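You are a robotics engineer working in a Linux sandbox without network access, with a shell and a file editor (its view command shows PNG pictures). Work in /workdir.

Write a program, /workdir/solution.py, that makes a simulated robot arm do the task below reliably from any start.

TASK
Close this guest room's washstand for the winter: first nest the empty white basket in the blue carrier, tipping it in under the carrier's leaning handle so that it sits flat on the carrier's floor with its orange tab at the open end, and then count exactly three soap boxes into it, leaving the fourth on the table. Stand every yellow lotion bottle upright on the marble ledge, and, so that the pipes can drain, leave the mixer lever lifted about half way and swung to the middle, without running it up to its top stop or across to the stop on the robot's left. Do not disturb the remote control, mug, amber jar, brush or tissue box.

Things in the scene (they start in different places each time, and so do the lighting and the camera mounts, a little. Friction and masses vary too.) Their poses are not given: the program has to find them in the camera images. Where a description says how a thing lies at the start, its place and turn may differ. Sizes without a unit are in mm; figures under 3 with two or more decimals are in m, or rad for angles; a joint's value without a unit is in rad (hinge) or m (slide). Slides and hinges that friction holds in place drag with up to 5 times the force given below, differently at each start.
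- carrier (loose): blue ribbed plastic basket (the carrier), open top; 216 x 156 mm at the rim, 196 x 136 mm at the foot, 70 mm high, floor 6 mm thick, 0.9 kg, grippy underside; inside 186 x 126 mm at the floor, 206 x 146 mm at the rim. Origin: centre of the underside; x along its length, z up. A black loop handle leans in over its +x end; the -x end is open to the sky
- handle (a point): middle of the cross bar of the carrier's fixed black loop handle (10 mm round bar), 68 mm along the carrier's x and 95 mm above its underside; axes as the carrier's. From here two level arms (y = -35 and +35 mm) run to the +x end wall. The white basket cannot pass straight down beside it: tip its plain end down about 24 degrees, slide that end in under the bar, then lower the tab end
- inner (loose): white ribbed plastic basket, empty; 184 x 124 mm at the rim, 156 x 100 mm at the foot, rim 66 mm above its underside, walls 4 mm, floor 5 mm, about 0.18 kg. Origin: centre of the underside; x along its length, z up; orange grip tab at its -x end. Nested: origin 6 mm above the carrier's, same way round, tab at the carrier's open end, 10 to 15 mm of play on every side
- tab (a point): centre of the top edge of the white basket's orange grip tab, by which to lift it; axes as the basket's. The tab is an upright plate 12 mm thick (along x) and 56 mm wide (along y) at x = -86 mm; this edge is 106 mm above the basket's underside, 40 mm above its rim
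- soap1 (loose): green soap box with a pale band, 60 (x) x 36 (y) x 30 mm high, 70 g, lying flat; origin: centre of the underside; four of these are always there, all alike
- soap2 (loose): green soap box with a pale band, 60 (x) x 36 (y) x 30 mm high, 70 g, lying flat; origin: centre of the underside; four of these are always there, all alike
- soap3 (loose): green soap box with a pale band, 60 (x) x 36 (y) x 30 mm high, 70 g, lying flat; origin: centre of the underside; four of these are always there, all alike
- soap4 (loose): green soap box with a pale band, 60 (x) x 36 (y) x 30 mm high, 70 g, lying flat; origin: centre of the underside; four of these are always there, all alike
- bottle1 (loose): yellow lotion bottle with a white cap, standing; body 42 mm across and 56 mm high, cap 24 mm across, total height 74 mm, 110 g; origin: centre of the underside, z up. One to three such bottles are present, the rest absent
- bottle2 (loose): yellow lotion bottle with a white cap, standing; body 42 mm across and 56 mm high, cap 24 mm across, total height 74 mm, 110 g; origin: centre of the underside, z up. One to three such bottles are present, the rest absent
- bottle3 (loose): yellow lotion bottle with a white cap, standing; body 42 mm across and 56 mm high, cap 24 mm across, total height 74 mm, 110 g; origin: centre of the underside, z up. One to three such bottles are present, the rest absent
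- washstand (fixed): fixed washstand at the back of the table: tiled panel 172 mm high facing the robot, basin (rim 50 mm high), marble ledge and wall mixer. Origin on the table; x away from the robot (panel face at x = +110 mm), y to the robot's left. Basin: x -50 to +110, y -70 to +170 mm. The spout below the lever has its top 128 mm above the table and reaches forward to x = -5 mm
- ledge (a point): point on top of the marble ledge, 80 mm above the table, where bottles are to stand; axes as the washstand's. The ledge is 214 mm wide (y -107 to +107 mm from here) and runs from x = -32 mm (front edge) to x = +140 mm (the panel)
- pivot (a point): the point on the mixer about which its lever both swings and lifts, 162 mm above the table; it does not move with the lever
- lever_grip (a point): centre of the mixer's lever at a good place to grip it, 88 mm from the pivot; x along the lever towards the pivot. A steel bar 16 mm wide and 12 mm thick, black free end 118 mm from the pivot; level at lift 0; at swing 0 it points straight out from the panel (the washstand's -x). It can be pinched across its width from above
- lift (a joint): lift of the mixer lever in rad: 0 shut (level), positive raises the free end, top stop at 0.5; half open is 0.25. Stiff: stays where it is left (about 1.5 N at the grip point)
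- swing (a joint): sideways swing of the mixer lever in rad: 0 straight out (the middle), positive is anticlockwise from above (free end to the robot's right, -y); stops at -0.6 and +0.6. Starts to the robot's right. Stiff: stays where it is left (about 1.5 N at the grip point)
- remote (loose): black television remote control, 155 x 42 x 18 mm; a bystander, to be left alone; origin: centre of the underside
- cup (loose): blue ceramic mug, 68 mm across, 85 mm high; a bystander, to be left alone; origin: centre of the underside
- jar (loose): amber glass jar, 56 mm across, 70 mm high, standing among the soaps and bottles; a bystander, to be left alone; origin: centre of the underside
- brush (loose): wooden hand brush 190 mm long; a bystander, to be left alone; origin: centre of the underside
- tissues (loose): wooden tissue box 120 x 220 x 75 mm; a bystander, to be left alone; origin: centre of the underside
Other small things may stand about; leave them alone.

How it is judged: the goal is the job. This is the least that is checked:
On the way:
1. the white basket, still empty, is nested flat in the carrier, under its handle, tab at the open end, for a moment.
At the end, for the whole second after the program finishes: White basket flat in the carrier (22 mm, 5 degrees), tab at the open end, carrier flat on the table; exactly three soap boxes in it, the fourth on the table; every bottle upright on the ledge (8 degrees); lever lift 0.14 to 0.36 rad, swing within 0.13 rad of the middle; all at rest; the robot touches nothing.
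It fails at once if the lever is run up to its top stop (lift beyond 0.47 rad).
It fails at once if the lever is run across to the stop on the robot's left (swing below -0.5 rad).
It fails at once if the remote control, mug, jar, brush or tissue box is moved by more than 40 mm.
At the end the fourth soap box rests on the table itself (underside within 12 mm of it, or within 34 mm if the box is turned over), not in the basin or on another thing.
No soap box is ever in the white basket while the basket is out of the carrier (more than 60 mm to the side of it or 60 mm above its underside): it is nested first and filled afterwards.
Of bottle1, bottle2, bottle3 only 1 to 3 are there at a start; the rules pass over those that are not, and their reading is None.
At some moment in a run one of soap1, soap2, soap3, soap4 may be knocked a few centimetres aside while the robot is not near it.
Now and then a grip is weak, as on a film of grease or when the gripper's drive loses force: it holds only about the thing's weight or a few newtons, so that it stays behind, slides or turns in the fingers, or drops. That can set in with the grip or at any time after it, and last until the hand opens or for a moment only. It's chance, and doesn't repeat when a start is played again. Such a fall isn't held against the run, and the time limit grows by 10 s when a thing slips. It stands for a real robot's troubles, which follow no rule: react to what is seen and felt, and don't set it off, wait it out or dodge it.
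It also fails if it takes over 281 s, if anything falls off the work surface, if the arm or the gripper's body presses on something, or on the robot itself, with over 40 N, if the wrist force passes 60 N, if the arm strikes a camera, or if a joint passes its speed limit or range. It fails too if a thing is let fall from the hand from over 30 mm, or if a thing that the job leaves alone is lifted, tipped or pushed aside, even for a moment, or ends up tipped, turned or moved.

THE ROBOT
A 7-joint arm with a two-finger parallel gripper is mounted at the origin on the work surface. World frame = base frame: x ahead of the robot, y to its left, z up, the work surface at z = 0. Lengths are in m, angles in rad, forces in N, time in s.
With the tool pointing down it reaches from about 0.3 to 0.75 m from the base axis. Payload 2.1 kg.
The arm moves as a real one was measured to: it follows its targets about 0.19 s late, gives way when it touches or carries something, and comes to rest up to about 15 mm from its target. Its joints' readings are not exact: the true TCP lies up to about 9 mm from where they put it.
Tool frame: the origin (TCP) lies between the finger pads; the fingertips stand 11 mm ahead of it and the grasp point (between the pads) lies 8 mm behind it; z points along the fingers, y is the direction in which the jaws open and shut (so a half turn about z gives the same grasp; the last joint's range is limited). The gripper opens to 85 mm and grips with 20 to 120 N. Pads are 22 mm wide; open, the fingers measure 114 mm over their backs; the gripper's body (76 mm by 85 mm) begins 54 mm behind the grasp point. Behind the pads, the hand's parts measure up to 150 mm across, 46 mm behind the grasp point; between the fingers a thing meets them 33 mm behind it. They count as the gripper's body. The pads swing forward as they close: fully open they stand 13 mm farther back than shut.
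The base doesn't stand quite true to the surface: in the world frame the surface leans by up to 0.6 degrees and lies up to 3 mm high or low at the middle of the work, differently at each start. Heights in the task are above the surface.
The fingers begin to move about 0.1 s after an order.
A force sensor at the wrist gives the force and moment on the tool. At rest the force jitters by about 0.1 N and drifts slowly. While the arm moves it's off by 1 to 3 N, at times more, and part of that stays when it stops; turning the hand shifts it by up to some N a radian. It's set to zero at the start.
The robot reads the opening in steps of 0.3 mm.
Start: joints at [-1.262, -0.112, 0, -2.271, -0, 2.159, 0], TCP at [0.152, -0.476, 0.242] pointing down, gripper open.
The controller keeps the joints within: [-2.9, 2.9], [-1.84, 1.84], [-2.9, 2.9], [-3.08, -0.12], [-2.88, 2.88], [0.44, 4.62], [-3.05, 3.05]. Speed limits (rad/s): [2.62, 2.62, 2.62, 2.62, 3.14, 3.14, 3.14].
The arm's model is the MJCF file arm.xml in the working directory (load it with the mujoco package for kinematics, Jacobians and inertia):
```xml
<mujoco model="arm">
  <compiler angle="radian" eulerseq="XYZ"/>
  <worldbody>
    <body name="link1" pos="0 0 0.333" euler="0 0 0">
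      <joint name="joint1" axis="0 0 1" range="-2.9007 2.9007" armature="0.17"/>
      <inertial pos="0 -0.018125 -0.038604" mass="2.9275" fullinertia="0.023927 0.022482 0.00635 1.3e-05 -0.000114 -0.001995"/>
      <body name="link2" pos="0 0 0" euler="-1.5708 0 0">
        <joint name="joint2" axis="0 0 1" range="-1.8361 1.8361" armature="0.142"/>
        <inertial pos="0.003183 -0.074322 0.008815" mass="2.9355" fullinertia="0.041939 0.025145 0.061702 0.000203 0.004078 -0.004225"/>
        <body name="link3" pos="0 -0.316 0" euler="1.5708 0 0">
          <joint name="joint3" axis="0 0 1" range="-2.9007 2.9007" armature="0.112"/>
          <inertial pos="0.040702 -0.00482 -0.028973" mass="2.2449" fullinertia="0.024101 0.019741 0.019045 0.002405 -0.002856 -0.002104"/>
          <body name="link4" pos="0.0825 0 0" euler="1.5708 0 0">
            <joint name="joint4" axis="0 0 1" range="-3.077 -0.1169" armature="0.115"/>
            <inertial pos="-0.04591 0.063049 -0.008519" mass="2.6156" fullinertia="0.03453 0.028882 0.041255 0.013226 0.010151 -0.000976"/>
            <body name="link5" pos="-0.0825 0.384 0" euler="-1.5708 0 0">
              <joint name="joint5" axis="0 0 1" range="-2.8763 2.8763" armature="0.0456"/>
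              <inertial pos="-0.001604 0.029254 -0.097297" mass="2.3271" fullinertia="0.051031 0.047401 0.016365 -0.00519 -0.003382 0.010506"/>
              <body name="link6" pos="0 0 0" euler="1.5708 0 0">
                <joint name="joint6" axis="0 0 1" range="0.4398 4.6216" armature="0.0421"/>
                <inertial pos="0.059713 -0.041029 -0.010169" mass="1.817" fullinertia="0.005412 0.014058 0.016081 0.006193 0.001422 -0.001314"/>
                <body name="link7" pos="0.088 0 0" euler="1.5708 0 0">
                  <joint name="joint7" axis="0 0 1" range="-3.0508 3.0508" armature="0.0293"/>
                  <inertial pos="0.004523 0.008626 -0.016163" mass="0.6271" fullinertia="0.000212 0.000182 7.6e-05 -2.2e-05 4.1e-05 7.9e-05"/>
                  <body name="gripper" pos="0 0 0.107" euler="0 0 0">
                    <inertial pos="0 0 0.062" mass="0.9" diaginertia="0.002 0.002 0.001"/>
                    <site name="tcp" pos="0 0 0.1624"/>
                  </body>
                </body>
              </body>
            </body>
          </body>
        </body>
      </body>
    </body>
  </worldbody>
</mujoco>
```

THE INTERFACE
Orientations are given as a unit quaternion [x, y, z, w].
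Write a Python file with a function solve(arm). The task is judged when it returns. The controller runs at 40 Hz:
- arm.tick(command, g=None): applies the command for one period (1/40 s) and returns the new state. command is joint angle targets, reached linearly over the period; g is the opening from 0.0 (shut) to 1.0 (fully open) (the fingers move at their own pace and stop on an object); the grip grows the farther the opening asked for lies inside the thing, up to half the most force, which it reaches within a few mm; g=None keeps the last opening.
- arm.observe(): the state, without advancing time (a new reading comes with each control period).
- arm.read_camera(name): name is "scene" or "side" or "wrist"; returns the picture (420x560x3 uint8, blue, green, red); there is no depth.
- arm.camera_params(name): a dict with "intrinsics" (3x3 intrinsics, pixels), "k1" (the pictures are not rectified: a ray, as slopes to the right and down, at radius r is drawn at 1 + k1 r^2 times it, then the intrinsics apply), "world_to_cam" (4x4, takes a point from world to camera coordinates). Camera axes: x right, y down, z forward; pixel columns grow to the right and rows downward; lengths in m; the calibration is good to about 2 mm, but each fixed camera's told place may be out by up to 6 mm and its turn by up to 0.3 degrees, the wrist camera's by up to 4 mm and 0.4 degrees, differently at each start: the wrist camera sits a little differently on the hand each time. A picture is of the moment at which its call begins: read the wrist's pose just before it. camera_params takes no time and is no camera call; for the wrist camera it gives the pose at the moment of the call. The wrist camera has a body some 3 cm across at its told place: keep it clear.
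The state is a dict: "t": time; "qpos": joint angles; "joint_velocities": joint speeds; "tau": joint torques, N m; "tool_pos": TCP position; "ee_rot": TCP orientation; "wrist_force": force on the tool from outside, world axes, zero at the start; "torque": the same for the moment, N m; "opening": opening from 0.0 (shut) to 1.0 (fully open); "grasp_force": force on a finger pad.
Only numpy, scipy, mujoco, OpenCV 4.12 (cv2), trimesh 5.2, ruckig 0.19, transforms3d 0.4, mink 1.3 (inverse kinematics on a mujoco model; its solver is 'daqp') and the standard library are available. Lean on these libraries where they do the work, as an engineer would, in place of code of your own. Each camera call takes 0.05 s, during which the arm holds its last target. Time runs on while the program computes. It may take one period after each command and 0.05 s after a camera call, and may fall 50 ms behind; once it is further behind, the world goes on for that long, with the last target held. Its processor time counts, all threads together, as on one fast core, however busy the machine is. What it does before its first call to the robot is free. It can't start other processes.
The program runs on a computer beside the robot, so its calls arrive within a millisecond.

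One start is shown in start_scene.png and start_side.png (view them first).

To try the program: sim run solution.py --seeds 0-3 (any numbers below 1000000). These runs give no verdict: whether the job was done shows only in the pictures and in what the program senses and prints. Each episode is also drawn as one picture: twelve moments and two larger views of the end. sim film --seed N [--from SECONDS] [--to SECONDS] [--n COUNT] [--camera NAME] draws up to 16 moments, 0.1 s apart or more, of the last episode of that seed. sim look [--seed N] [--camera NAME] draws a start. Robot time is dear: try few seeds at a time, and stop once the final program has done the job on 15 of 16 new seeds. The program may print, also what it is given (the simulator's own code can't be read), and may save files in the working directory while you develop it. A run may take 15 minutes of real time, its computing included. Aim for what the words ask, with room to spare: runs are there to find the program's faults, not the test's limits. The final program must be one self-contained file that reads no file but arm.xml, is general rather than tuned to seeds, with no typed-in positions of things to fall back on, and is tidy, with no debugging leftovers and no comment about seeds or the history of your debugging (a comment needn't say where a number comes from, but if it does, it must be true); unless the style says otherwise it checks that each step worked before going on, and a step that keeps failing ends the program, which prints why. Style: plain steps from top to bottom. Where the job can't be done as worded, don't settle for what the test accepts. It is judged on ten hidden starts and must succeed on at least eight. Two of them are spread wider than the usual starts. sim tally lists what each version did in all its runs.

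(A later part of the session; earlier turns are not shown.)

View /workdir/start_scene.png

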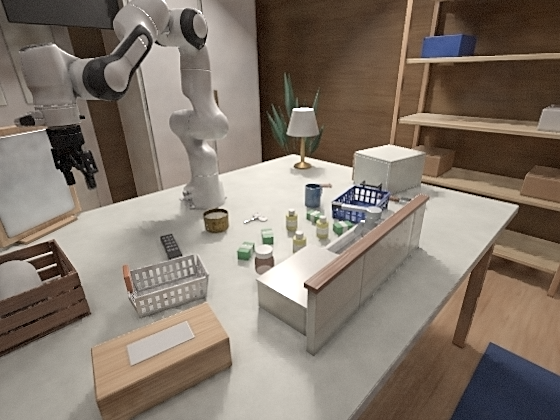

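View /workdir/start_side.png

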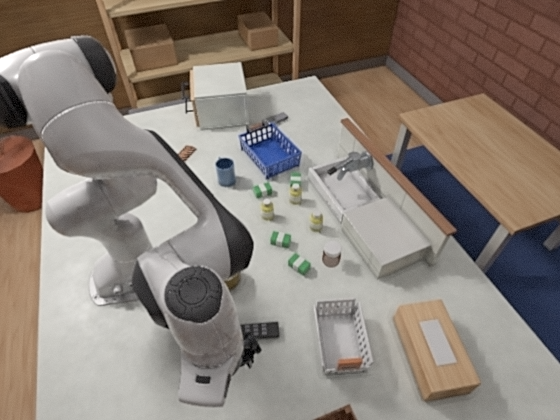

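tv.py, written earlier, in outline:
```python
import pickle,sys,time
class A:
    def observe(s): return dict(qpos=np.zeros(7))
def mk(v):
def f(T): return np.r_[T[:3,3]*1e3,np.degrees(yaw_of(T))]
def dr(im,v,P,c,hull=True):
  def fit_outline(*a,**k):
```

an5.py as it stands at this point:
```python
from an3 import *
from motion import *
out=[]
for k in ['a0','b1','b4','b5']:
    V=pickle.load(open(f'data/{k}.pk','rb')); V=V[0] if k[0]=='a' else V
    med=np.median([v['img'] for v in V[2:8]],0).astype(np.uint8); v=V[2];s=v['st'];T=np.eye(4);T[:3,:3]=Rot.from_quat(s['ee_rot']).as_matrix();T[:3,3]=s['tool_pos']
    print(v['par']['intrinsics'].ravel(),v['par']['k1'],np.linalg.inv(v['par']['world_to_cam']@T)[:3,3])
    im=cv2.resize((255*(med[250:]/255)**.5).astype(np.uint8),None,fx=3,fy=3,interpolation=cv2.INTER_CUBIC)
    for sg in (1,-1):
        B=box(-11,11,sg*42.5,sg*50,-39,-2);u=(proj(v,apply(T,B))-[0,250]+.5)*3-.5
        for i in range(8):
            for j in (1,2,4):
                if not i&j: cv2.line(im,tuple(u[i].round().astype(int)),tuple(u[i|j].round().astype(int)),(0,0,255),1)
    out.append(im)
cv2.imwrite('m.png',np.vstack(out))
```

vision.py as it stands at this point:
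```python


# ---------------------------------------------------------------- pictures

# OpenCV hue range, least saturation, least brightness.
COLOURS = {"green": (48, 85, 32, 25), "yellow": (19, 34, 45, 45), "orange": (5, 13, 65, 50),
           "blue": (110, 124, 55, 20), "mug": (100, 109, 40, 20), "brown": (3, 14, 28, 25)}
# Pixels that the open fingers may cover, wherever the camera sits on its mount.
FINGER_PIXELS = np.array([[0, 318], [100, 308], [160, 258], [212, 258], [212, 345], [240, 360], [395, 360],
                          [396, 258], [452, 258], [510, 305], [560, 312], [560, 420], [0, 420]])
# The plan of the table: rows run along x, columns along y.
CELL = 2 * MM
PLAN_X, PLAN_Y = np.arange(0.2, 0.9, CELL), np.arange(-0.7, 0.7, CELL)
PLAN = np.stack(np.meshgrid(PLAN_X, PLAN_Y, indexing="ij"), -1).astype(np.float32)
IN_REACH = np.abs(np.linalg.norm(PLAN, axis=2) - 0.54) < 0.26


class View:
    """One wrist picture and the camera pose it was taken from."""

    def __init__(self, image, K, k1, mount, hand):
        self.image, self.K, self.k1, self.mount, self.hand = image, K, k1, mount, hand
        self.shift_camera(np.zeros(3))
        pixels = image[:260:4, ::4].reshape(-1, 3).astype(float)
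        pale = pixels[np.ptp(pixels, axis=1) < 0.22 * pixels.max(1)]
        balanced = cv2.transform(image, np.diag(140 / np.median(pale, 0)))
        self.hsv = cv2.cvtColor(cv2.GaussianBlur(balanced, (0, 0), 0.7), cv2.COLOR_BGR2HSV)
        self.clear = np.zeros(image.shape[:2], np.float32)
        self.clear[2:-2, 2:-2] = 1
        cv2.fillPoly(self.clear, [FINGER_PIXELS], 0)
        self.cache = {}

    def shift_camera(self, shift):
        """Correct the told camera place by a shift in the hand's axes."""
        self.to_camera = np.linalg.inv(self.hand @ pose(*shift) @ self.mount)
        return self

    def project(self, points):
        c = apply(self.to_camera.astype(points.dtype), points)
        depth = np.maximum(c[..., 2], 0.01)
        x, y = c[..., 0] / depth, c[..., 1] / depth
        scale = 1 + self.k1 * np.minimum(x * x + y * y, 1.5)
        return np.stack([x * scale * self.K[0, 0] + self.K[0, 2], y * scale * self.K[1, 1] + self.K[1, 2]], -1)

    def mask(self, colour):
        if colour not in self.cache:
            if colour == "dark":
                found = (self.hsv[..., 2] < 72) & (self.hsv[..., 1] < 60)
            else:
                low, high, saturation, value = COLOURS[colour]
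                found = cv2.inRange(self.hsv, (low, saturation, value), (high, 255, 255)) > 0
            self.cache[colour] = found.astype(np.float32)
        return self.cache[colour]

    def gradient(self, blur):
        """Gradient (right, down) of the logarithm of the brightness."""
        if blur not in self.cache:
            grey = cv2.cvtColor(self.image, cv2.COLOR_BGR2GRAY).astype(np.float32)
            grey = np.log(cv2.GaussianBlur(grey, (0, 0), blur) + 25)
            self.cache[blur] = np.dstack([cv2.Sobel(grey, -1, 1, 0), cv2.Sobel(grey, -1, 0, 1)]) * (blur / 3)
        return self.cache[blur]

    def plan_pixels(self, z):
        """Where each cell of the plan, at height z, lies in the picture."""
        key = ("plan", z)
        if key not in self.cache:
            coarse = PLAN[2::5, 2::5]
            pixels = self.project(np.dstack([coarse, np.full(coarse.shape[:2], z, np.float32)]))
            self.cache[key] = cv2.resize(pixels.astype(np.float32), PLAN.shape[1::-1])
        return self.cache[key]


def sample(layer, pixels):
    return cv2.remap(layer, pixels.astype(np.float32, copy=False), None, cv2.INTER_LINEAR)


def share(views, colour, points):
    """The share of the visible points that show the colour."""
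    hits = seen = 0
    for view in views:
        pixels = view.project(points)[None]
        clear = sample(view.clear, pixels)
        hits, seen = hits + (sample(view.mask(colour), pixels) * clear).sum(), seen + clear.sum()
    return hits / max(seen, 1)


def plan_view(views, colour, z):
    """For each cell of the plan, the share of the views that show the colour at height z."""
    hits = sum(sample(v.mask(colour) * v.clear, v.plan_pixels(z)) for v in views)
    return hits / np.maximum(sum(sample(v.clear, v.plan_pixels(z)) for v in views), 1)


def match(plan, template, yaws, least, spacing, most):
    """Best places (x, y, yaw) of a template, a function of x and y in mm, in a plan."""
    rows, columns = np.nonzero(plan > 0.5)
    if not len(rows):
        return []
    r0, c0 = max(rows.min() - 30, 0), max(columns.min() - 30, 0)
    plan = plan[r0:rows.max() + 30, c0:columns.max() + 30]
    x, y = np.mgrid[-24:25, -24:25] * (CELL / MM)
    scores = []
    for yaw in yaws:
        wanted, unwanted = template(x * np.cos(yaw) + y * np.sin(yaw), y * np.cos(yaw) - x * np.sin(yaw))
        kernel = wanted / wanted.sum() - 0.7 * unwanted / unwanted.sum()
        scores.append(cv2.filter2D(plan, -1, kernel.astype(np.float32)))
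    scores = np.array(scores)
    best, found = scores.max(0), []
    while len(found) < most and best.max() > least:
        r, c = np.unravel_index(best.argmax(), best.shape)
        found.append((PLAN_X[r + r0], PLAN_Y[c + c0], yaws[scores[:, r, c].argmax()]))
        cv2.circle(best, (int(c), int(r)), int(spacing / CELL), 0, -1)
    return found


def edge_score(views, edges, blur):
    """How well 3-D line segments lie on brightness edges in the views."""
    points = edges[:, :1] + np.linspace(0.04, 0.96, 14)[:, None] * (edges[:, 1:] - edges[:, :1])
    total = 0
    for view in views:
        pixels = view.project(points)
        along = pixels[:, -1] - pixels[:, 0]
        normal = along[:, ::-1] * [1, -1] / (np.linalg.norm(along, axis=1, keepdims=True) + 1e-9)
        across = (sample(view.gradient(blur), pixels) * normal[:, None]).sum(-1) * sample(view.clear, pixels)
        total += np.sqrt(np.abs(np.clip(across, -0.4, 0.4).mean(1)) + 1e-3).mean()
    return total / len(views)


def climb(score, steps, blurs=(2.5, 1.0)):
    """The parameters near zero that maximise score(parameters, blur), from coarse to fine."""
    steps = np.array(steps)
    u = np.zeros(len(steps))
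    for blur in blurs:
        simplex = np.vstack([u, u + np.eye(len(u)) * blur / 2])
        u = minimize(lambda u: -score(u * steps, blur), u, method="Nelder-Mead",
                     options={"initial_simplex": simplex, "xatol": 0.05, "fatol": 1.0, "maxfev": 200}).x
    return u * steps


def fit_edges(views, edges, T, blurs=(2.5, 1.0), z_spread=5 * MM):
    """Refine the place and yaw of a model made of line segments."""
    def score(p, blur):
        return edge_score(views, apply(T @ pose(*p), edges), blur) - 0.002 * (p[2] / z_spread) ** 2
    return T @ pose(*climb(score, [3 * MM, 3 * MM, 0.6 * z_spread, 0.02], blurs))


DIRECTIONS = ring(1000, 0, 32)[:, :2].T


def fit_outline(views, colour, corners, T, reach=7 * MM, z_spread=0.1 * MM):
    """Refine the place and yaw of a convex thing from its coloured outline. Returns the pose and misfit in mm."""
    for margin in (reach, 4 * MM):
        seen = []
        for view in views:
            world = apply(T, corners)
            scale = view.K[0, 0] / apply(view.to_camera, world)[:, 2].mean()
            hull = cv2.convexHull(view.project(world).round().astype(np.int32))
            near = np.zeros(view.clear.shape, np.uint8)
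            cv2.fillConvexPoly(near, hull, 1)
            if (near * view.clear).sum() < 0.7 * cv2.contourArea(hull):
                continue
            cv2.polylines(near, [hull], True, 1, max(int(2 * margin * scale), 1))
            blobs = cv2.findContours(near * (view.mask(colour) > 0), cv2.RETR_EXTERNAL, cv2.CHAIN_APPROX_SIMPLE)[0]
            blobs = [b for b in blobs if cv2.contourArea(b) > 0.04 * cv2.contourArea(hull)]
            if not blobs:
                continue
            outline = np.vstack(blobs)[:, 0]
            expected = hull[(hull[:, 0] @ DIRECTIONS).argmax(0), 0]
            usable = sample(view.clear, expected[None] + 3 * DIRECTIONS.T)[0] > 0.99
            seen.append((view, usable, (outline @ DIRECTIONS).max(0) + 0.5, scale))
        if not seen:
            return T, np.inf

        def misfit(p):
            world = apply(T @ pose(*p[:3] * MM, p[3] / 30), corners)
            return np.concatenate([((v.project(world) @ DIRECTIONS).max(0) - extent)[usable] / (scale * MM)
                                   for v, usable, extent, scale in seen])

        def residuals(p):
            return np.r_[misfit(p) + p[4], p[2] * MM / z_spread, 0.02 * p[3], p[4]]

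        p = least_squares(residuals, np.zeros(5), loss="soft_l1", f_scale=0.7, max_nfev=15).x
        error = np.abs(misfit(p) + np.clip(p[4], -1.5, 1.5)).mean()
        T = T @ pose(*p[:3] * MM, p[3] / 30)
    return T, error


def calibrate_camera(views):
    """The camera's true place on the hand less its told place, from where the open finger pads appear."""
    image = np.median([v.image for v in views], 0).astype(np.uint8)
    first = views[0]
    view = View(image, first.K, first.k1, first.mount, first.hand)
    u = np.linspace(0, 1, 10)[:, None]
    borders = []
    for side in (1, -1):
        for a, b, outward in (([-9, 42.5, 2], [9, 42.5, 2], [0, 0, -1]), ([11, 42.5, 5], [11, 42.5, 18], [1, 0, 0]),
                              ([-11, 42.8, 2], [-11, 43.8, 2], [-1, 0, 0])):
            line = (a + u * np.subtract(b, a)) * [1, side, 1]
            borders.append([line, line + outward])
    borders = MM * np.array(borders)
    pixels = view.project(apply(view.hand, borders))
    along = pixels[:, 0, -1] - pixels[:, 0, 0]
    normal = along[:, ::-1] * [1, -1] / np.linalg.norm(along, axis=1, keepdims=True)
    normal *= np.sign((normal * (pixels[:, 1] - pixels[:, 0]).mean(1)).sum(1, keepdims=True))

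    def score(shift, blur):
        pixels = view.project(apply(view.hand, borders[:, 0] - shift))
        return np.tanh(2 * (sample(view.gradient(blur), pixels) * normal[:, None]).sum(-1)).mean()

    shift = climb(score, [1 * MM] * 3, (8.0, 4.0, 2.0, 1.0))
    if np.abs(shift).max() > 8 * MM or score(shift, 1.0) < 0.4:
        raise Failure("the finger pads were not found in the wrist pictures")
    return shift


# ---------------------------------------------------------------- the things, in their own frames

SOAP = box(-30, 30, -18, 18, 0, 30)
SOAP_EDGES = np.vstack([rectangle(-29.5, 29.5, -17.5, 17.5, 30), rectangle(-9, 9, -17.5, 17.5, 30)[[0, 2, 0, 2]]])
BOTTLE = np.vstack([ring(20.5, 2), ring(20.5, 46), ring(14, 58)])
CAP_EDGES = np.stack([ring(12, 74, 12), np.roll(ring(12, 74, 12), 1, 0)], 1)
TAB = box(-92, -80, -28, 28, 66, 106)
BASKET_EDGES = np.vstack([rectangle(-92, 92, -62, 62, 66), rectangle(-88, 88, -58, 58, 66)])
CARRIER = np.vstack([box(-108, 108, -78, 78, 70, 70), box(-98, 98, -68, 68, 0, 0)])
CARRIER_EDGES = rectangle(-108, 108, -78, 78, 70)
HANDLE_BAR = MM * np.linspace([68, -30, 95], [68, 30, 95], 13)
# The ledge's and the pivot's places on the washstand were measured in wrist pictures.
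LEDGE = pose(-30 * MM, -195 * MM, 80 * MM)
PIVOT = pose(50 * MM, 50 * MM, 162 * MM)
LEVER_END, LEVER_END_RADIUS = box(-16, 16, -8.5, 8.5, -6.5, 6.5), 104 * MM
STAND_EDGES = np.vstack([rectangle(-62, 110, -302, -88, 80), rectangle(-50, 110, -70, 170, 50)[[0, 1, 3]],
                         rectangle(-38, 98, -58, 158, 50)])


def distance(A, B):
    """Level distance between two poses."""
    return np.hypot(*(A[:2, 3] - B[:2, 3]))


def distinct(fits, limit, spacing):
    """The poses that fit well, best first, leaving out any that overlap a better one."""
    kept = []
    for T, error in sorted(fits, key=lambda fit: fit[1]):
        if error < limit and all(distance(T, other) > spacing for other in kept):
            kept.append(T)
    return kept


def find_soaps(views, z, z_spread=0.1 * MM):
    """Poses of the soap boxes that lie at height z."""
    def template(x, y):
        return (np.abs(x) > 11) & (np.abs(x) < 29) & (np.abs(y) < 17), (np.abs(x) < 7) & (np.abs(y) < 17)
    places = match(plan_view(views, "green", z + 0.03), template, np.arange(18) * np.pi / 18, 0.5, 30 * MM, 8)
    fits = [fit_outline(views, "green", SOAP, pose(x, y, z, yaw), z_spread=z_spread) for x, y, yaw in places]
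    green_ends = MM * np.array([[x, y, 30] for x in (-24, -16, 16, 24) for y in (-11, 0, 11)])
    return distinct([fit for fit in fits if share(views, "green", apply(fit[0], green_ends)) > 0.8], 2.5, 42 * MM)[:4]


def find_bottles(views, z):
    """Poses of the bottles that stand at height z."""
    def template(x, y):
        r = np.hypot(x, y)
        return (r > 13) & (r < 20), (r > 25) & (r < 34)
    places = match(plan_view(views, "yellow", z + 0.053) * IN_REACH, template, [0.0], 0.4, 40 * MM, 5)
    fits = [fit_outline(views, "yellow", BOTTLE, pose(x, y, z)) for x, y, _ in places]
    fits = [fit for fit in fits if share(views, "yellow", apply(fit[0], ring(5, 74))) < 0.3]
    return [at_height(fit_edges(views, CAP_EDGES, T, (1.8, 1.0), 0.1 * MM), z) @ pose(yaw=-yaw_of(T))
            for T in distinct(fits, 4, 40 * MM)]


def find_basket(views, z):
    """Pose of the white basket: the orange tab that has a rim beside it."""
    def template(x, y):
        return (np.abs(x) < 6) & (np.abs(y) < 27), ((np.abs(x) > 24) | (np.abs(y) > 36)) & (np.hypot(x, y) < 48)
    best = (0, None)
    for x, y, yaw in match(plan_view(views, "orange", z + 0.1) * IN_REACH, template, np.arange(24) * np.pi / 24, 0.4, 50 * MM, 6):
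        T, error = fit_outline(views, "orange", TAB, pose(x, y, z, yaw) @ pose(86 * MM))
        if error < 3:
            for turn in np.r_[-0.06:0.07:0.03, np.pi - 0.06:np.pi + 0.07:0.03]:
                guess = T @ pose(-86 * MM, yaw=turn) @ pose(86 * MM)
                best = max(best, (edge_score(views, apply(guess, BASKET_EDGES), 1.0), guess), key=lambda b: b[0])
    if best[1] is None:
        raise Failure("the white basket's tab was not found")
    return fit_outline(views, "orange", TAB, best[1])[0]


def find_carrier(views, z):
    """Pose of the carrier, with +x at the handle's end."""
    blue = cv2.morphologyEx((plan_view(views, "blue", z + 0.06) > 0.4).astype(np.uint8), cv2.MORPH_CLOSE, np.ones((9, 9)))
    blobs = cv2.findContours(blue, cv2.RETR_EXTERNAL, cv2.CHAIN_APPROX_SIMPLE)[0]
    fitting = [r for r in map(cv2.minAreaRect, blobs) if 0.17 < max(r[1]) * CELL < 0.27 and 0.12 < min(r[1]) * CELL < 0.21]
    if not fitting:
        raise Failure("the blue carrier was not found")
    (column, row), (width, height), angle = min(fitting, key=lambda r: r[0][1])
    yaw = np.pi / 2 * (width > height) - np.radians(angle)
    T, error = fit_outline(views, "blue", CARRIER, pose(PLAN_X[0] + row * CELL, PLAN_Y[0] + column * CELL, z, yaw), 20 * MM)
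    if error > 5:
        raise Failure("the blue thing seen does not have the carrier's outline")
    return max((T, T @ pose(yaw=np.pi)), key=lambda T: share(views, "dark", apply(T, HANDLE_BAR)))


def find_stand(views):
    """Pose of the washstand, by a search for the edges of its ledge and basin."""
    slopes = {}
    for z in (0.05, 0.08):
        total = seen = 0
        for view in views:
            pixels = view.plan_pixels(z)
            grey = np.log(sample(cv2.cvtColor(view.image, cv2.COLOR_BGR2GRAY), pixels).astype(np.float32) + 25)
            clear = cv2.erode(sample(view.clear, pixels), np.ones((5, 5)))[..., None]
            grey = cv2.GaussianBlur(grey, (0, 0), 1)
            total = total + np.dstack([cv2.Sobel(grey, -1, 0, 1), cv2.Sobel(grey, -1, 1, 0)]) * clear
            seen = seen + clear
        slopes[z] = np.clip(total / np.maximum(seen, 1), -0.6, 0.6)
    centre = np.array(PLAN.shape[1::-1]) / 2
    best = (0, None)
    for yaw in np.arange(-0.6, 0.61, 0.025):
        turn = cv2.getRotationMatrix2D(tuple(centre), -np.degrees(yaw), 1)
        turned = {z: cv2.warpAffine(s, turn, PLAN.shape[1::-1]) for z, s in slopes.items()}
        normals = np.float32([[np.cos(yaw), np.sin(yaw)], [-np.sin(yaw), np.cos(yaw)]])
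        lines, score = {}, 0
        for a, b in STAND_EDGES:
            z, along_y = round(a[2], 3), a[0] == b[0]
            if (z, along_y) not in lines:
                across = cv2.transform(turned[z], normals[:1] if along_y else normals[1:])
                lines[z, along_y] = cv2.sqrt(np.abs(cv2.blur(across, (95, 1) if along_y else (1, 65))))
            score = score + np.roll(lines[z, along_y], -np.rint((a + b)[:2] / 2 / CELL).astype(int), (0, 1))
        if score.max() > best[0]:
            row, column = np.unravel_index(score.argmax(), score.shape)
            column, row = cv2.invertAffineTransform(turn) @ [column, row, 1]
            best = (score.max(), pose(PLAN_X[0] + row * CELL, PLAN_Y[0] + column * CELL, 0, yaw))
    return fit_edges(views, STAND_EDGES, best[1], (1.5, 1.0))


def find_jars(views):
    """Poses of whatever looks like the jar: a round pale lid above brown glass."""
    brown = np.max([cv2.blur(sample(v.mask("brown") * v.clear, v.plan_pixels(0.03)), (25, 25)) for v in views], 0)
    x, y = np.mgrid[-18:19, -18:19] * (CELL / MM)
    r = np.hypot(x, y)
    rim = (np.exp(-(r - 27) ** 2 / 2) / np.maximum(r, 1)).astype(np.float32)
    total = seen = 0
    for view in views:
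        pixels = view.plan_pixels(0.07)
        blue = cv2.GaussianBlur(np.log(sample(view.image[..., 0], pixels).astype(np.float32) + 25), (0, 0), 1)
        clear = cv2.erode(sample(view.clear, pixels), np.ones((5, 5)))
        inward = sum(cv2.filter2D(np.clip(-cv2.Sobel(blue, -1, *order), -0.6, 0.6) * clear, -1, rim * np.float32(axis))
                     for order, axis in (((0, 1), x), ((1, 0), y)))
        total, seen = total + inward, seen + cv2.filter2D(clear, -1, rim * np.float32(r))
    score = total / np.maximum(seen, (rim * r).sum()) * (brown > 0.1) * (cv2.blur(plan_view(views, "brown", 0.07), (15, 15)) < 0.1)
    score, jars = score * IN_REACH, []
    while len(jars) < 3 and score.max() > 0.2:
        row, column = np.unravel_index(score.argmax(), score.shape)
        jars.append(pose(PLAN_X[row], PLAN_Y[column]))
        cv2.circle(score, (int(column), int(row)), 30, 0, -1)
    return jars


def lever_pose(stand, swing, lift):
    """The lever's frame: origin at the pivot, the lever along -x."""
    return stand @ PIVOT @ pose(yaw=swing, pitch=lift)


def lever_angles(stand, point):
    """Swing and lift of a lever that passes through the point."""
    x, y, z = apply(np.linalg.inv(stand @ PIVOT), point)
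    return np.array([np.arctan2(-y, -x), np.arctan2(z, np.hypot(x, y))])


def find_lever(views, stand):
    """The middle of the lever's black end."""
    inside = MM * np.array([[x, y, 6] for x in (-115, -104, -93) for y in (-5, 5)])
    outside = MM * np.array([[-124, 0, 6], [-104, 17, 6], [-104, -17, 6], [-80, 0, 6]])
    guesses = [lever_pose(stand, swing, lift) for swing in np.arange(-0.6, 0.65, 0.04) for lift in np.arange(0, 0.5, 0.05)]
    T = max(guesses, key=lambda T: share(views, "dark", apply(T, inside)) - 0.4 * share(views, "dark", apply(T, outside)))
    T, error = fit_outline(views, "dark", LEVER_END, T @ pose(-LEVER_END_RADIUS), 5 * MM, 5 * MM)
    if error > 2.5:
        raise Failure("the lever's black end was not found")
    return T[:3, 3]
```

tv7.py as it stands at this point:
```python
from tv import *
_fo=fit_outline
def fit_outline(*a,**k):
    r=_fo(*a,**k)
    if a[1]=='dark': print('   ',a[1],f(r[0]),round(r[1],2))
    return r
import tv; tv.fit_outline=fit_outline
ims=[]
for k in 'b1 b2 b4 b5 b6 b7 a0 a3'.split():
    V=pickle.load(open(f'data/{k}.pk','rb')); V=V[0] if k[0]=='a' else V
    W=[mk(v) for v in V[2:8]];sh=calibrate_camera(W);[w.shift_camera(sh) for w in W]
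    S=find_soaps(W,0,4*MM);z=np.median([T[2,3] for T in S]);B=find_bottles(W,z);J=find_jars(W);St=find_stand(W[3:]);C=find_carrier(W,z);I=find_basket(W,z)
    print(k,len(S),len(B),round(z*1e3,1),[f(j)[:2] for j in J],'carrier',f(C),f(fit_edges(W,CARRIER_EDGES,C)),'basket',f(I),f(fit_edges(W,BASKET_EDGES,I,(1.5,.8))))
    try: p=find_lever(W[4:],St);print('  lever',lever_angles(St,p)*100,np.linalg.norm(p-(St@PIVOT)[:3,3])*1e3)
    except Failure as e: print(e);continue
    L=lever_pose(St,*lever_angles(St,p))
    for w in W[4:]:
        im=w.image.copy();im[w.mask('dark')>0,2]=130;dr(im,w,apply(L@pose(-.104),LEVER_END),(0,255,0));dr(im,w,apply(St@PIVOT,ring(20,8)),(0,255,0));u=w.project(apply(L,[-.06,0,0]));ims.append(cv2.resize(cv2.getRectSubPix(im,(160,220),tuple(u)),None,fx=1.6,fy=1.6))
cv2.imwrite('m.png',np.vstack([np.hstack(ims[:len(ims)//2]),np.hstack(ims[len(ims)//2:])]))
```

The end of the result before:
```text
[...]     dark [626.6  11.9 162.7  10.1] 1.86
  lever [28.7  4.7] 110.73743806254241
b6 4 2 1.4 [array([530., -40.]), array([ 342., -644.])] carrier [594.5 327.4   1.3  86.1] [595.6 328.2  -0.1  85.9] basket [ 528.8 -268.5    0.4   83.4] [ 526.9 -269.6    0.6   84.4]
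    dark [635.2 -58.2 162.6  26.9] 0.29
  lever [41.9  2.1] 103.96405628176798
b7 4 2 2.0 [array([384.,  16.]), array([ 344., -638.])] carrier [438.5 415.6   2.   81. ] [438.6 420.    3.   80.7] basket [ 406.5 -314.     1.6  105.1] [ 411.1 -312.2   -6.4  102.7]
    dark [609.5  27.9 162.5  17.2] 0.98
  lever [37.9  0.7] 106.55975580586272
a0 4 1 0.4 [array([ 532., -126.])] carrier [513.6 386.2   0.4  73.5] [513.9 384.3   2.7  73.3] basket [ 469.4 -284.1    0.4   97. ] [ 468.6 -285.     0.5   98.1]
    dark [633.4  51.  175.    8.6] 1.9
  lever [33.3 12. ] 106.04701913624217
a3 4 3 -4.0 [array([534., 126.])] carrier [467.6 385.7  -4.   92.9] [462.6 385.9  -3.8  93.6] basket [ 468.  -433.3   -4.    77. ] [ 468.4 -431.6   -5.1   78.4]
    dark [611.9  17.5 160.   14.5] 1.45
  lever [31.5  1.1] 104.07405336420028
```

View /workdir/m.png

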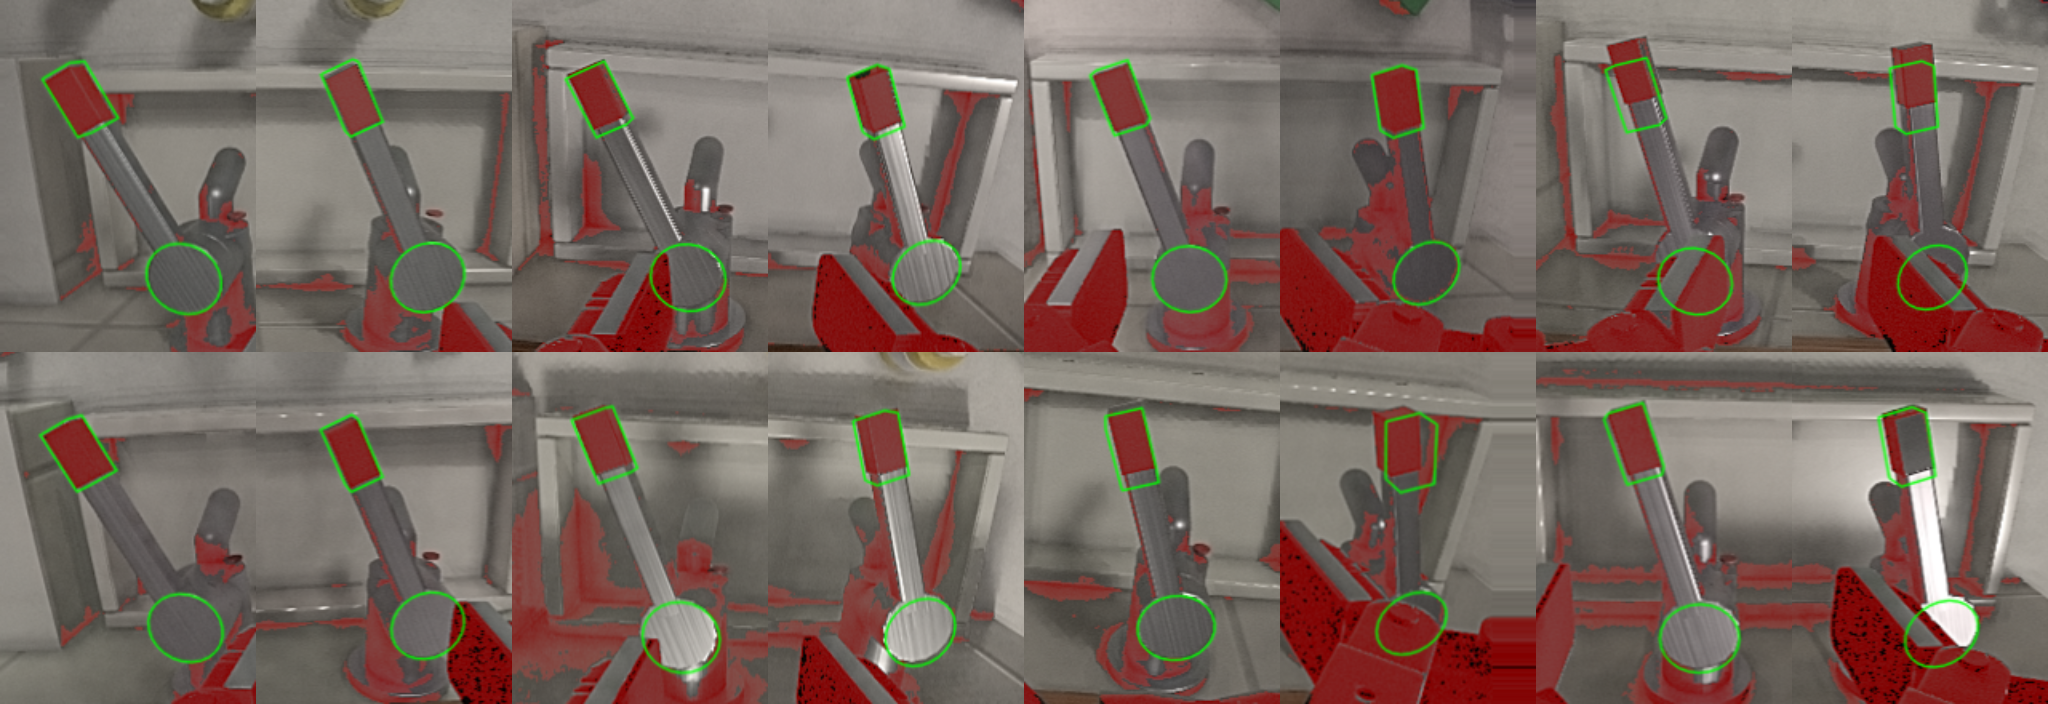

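```bash
cd /workdir; cat > tv8.py <<'E'
from tv import *
def crop(w,T,z,x0,x1,y0,y1,s):
    X,Y=np.meshgrid(np.arange(x0,x1,1/s),np.arange(y0,y1,1/s),indexing='ij');im=cv2.convertScaleAbs(sample(w.image,w.project(apply(T,MM*np.dstack([X,Y,0*X+z])))),alpha=1.4)
    for x in range(x0,x1,20): cv2.putText(im,str(x),(0,int((x-x0)*s)+3),0,.35,(0,0,255));cv2.line(im,(25,int((x-x0)*s)),(45,int((x-x0)*s)),(0,0,255))
    for y in range(y0,y1,20): cv2.putText(im,str(y),(int((y-y0)*s)-8,30),0,.3,(0,0,255));cv2.line(im,(int((y-y0)*s),0),(int((y-y0)*s),20),(0,0,255))
    return im
rows=[]
for k in 'b1 b6 b5'.split():
    V=pickle.load(open(f'data/{k}.pk','rb'))
    W=[mk(v) for v in V[2:8]];sh=calibrate_camera(W);[w.shift_camera(sh) for w in W];St=find_stand(W[3:])
    im=W[5].image.copy();dr(im,W[5],apply(St,STAND_EDGES),(0,255,0),0)
    rows.append(np.hstack([crop(W[4],St,170,-80,160,-40,200,2.5),crop(W[5],St,170,-80,160,-40,200,2.5),cv2.resize(im,(800,600))]))
cv2.imwrite('m.png',np.vstack(rows))
E
python tv8.py
```

View /workdir/m.png

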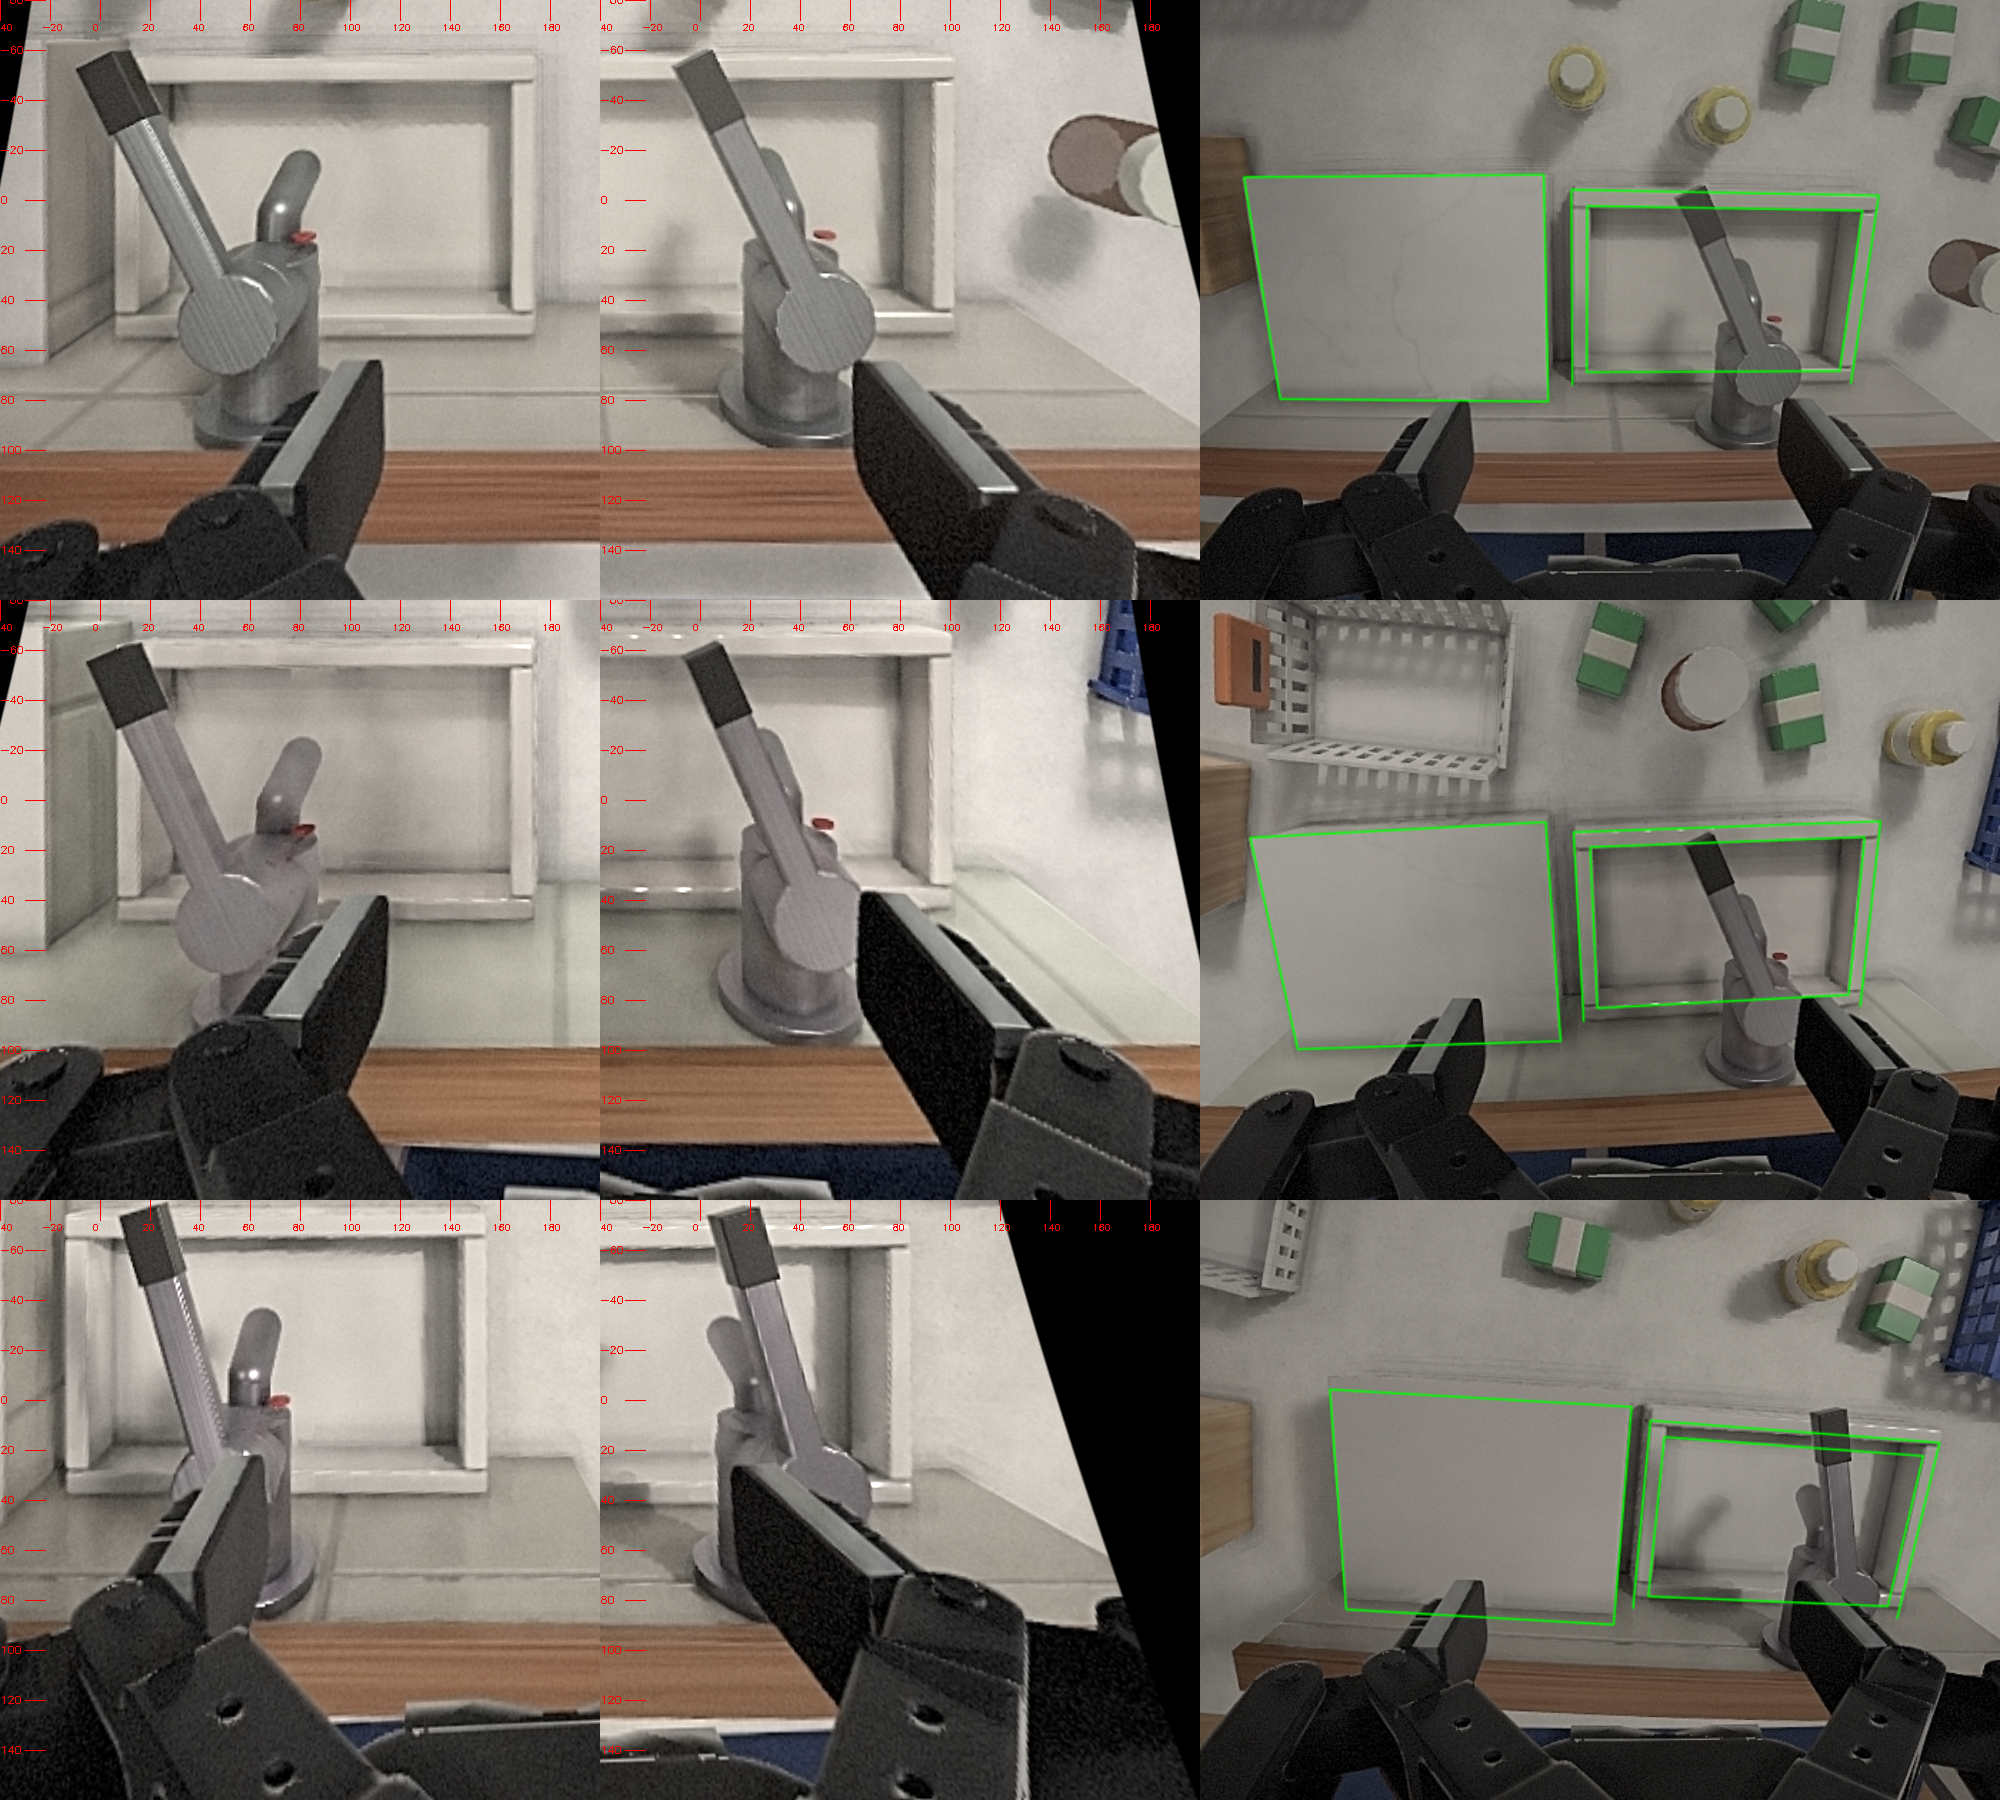

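```bash
cd /workdir; python - <<'E'
s=open('vision.py').read()
s=s.replace('''LEVER_END, LEVER_END_RADIUS = box(-16, 16, -8.5, 8.5, -6.5, 6.5), 104 * MM
''','''LEVER_EDGES = np.vstack([rectangle(-120, -92, -8.3, 8.3, 6.3), rectangle(-120, -92, -8.3, 8.3, -6.3)[[1, 3]],
                         rectangle(-92, -24, -8, 8, 6)[[1, 3]], rectangle(-92, -24, -8, 8, -6)[[1, 3]]])
''')
s=s.replace('''rectangle(-38, 98, -58, 158, 50)])''','''rectangle(-38, 98, -58, 158, 50), MM * np.array([[[104, -190, 160], [104, 0, 160]],
                                                                          [[136, -190, 172], [136, 0, 172]],
                                                                          [[104, 0, 160], [104, 190, 160]],
                                                                          [[136, 0, 172], [136, 190, 172]]])])''')
s=s.replace("for z in (0.05, 0.08):","for z in np.unique(STAND_EDGES[..., 2].round(3)):")
s=s.replace("np.log(sample(cv2.cvtColor(view.image, cv2.COLOR_BGR2GRAY), pixels).astype(np.float32) + 25)","np.log(sample(view.image[..., 0], pixels).astype(np.float32) + 25)")
s=s.replace("np.arange(-0.6, 0.61, 0.025)","np.arange(-0.5, 0.51, 0.025)")
a=s.index("def find_lever")
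s=s[:a]+'''def find_lever(views, stand):
    """The lever's frame, and its swing and lift."""
    black = MM * np.array([[x, y, 6] for x in (-116, -106, -96) for y in (-5, 5)])
    around = MM * np.array([[-125, 0, 6], [-106, 16, 6], [-106, -16, 6], [-82, 0, 6]])
    angles = np.array([(swing, lift) for swing in np.arange(-0.6, 0.65, 0.02) for lift in np.arange(-0.03, 0.5, 0.03)])
    probes = np.array([apply(lever_pose(stand, *a), np.vstack([black, around])) for a in angles])
    contrast = 0
    for view in views:
        pixels = view.project(probes)
        shade = np.log(sample(view.hsv[..., 2], pixels) + 10.0)
        contrast = contrast + (shade[:, 6:].mean(1) - shade[:, :6].mean(1)) * sample(view.clear, pixels).min(1)

    def placed(start, p):
        return lever_pose(stand @ pose(*p[2:]), *(start + p[:2]))

    def score(start, p, blur):
        return edge_score(views, apply(placed(start, p), LEVER_EDGES), blur) - 0.004 * np.sum((p[2:] / (2 * MM)) ** 2)

    starts = angles[np.argsort(-contrast)[[0, 3, 8]]]
    fits = [(start, climb(lambda p, blur: score(start, p, blur), [0.02, 0.03, MM, MM, MM], (2.0, 1.0))) for start in starts]
    start, p = max(fits, key=lambda fit: score(*fit, 1.0))
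    if score(start, p, 1.0) < 0.25:
        raise Failure("the mixer lever was not found")
    return placed(start, p), start + p[:2]
'''
s=s.replace("while len(jars) < 3 and score.max() > 0.2:","while len(jars) < 5 and score.max() > 0.2:")
open('vision.py','w').write(s)
s=open('tv7.py').read()
s=s.replace("try: p=find_lever(W[4:],St);print('  lever',lever_angles(St,p)*100,np.linalg.norm(p-(St@PIVOT)[:3,3])*1e3)","try: L,a=find_lever(W[4:],St);print('  lever',a*100,f(L)-f(St@PIVOT),edge_score(W[4:],apply(L,LEVER_EDGES),1.),f(St))")
s=s.replace("    L=lever_pose(St,*lever_angles(St,p))\n","").replace("im[w.mask('dark')>0,2]=130;dr(im,w,apply(L@pose(-.104),LEVER_END),(0,255,0))","dr(im,w,apply(L,LEVER_EDGES[:4]),(0,255,0),0)")
open('tv7.py','w').write(s)
E
python tv7.py
```

View /workdir/m.png

```text
b1 4 2 0.0 [array([662., 220.]), array([ 342., -644.])] carrier [467.5 380.5   0.  105.4] [466.5 380.3  -1.6 105.6] basket [ 373.7 -350.4    0.    85.8] [ 371.6 -350.    -1.1   87.1]
  lever [44.8  1.9] [ 2.2  0.7  0.  25.7] 0.4350555070145704 [651.1 -63.8  -3.9   0.5]
b2 4 2 -2.4 [array([ 340., -654.]), array([520., 526.]), array([422., -66.])] carrier [538.1 332.6  -2.4  75.7] [533.7 332.6  -3.4  76.4] basket [ 462.5 -410.4   -2.4   74.6] [ 462.  -410.6   -5.4   74.8]
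  lever [47.6  1. ] [-0.2 -0.4  1.  27.3] 0.43000169328905763 [674.9  17.9  -2.3  -3.7]
b4 4 3 2.0 [array([516., -74.]), array([ 342., -646.])] carrier [536.4 320.3   2.   75.7] [537.5 321.8   0.2  75.9] basket [ 495.  -315.     1.9   77.4] [ 493.4 -313.2   -1.3   79. ]
  lever [32.6 -0. ] [ 1.8  0.1  0.2 18.7] 0.3932588383392104 [686.6  39.    0.8  -0.2]
b5 4 2 -2.2 [array([ 342., -642.]), array([408.,  46.]), array([ 412., -548.])] carrier [521.4 292.9  -2.2  82.6] [520.7 292.7   0.4  82.4] basket [ 460.3 -429.5   -2.2   74. ] [ 459.5 -430.7   -5.    74.8]
  lever [29.6  2.1] [-0.1 -0.   1.9 17. ] 0.4175270008777009 [671.6  -8.7  -3.8  -2.9]
b6 4 2 1.4 [array([530., -40.]), array([ 342., -644.])] carrier [594.5 327.4   1.3  86.1] [595.6 328.2  -0.1  85.9] basket [ 528.8 -268.5    0.4   83.4] [ 526.9 -269.6    0.6   84.4]
  lever [40.2  1.6] [ 2.  -0.9  0.3 23. ] 0.43814362035448556 [680.7 -63.   -0.8   3.2]
b7 4 2 2.0 [array([384.,  16.]), array([ 344., -638.])] carrier [438.5 415.6   2.   81. ] [438.6 420.    3.   80.7] basket [ 406.5 -314.     1.6  105.1] [ 411.1 -312.2   -6.4  102.7]
  lever [36.   1.8] [-0.4 -2.1  1.6 20.6] 0.4025549251855932 [658.2  15.7  -0.5  -2.2]
a0 4 1 0.4 [array([ 532., -126.])] carrier [513.6 386.2   0.4  73.5] [513.9 384.3   2.7  73.3] basket [ 469.4 -284.1    0.4   97. ] [ 468.6 -285.     0.5   98.1]
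  lever [33.3  0.4] [ 0.4  0.4  1.9 19.1] 0.4092239837767192 [681.4  31.5   0.3  -4.6]
a3 4 3 -4.0 [array([534., 126.])] carrier [467.6 385.7  -4.   92.9] [462.6 385.9  -3.8  93.6] basket [ 468.  -433.3   -4.    77. ] [ 468.4 -431.6   -5.1   78.4]
  lever [30.2 39.7] [-0.5  0.   0.  17.3] 0.32145363748178574 [642.6  -0.3  -3.3   0.2]
```

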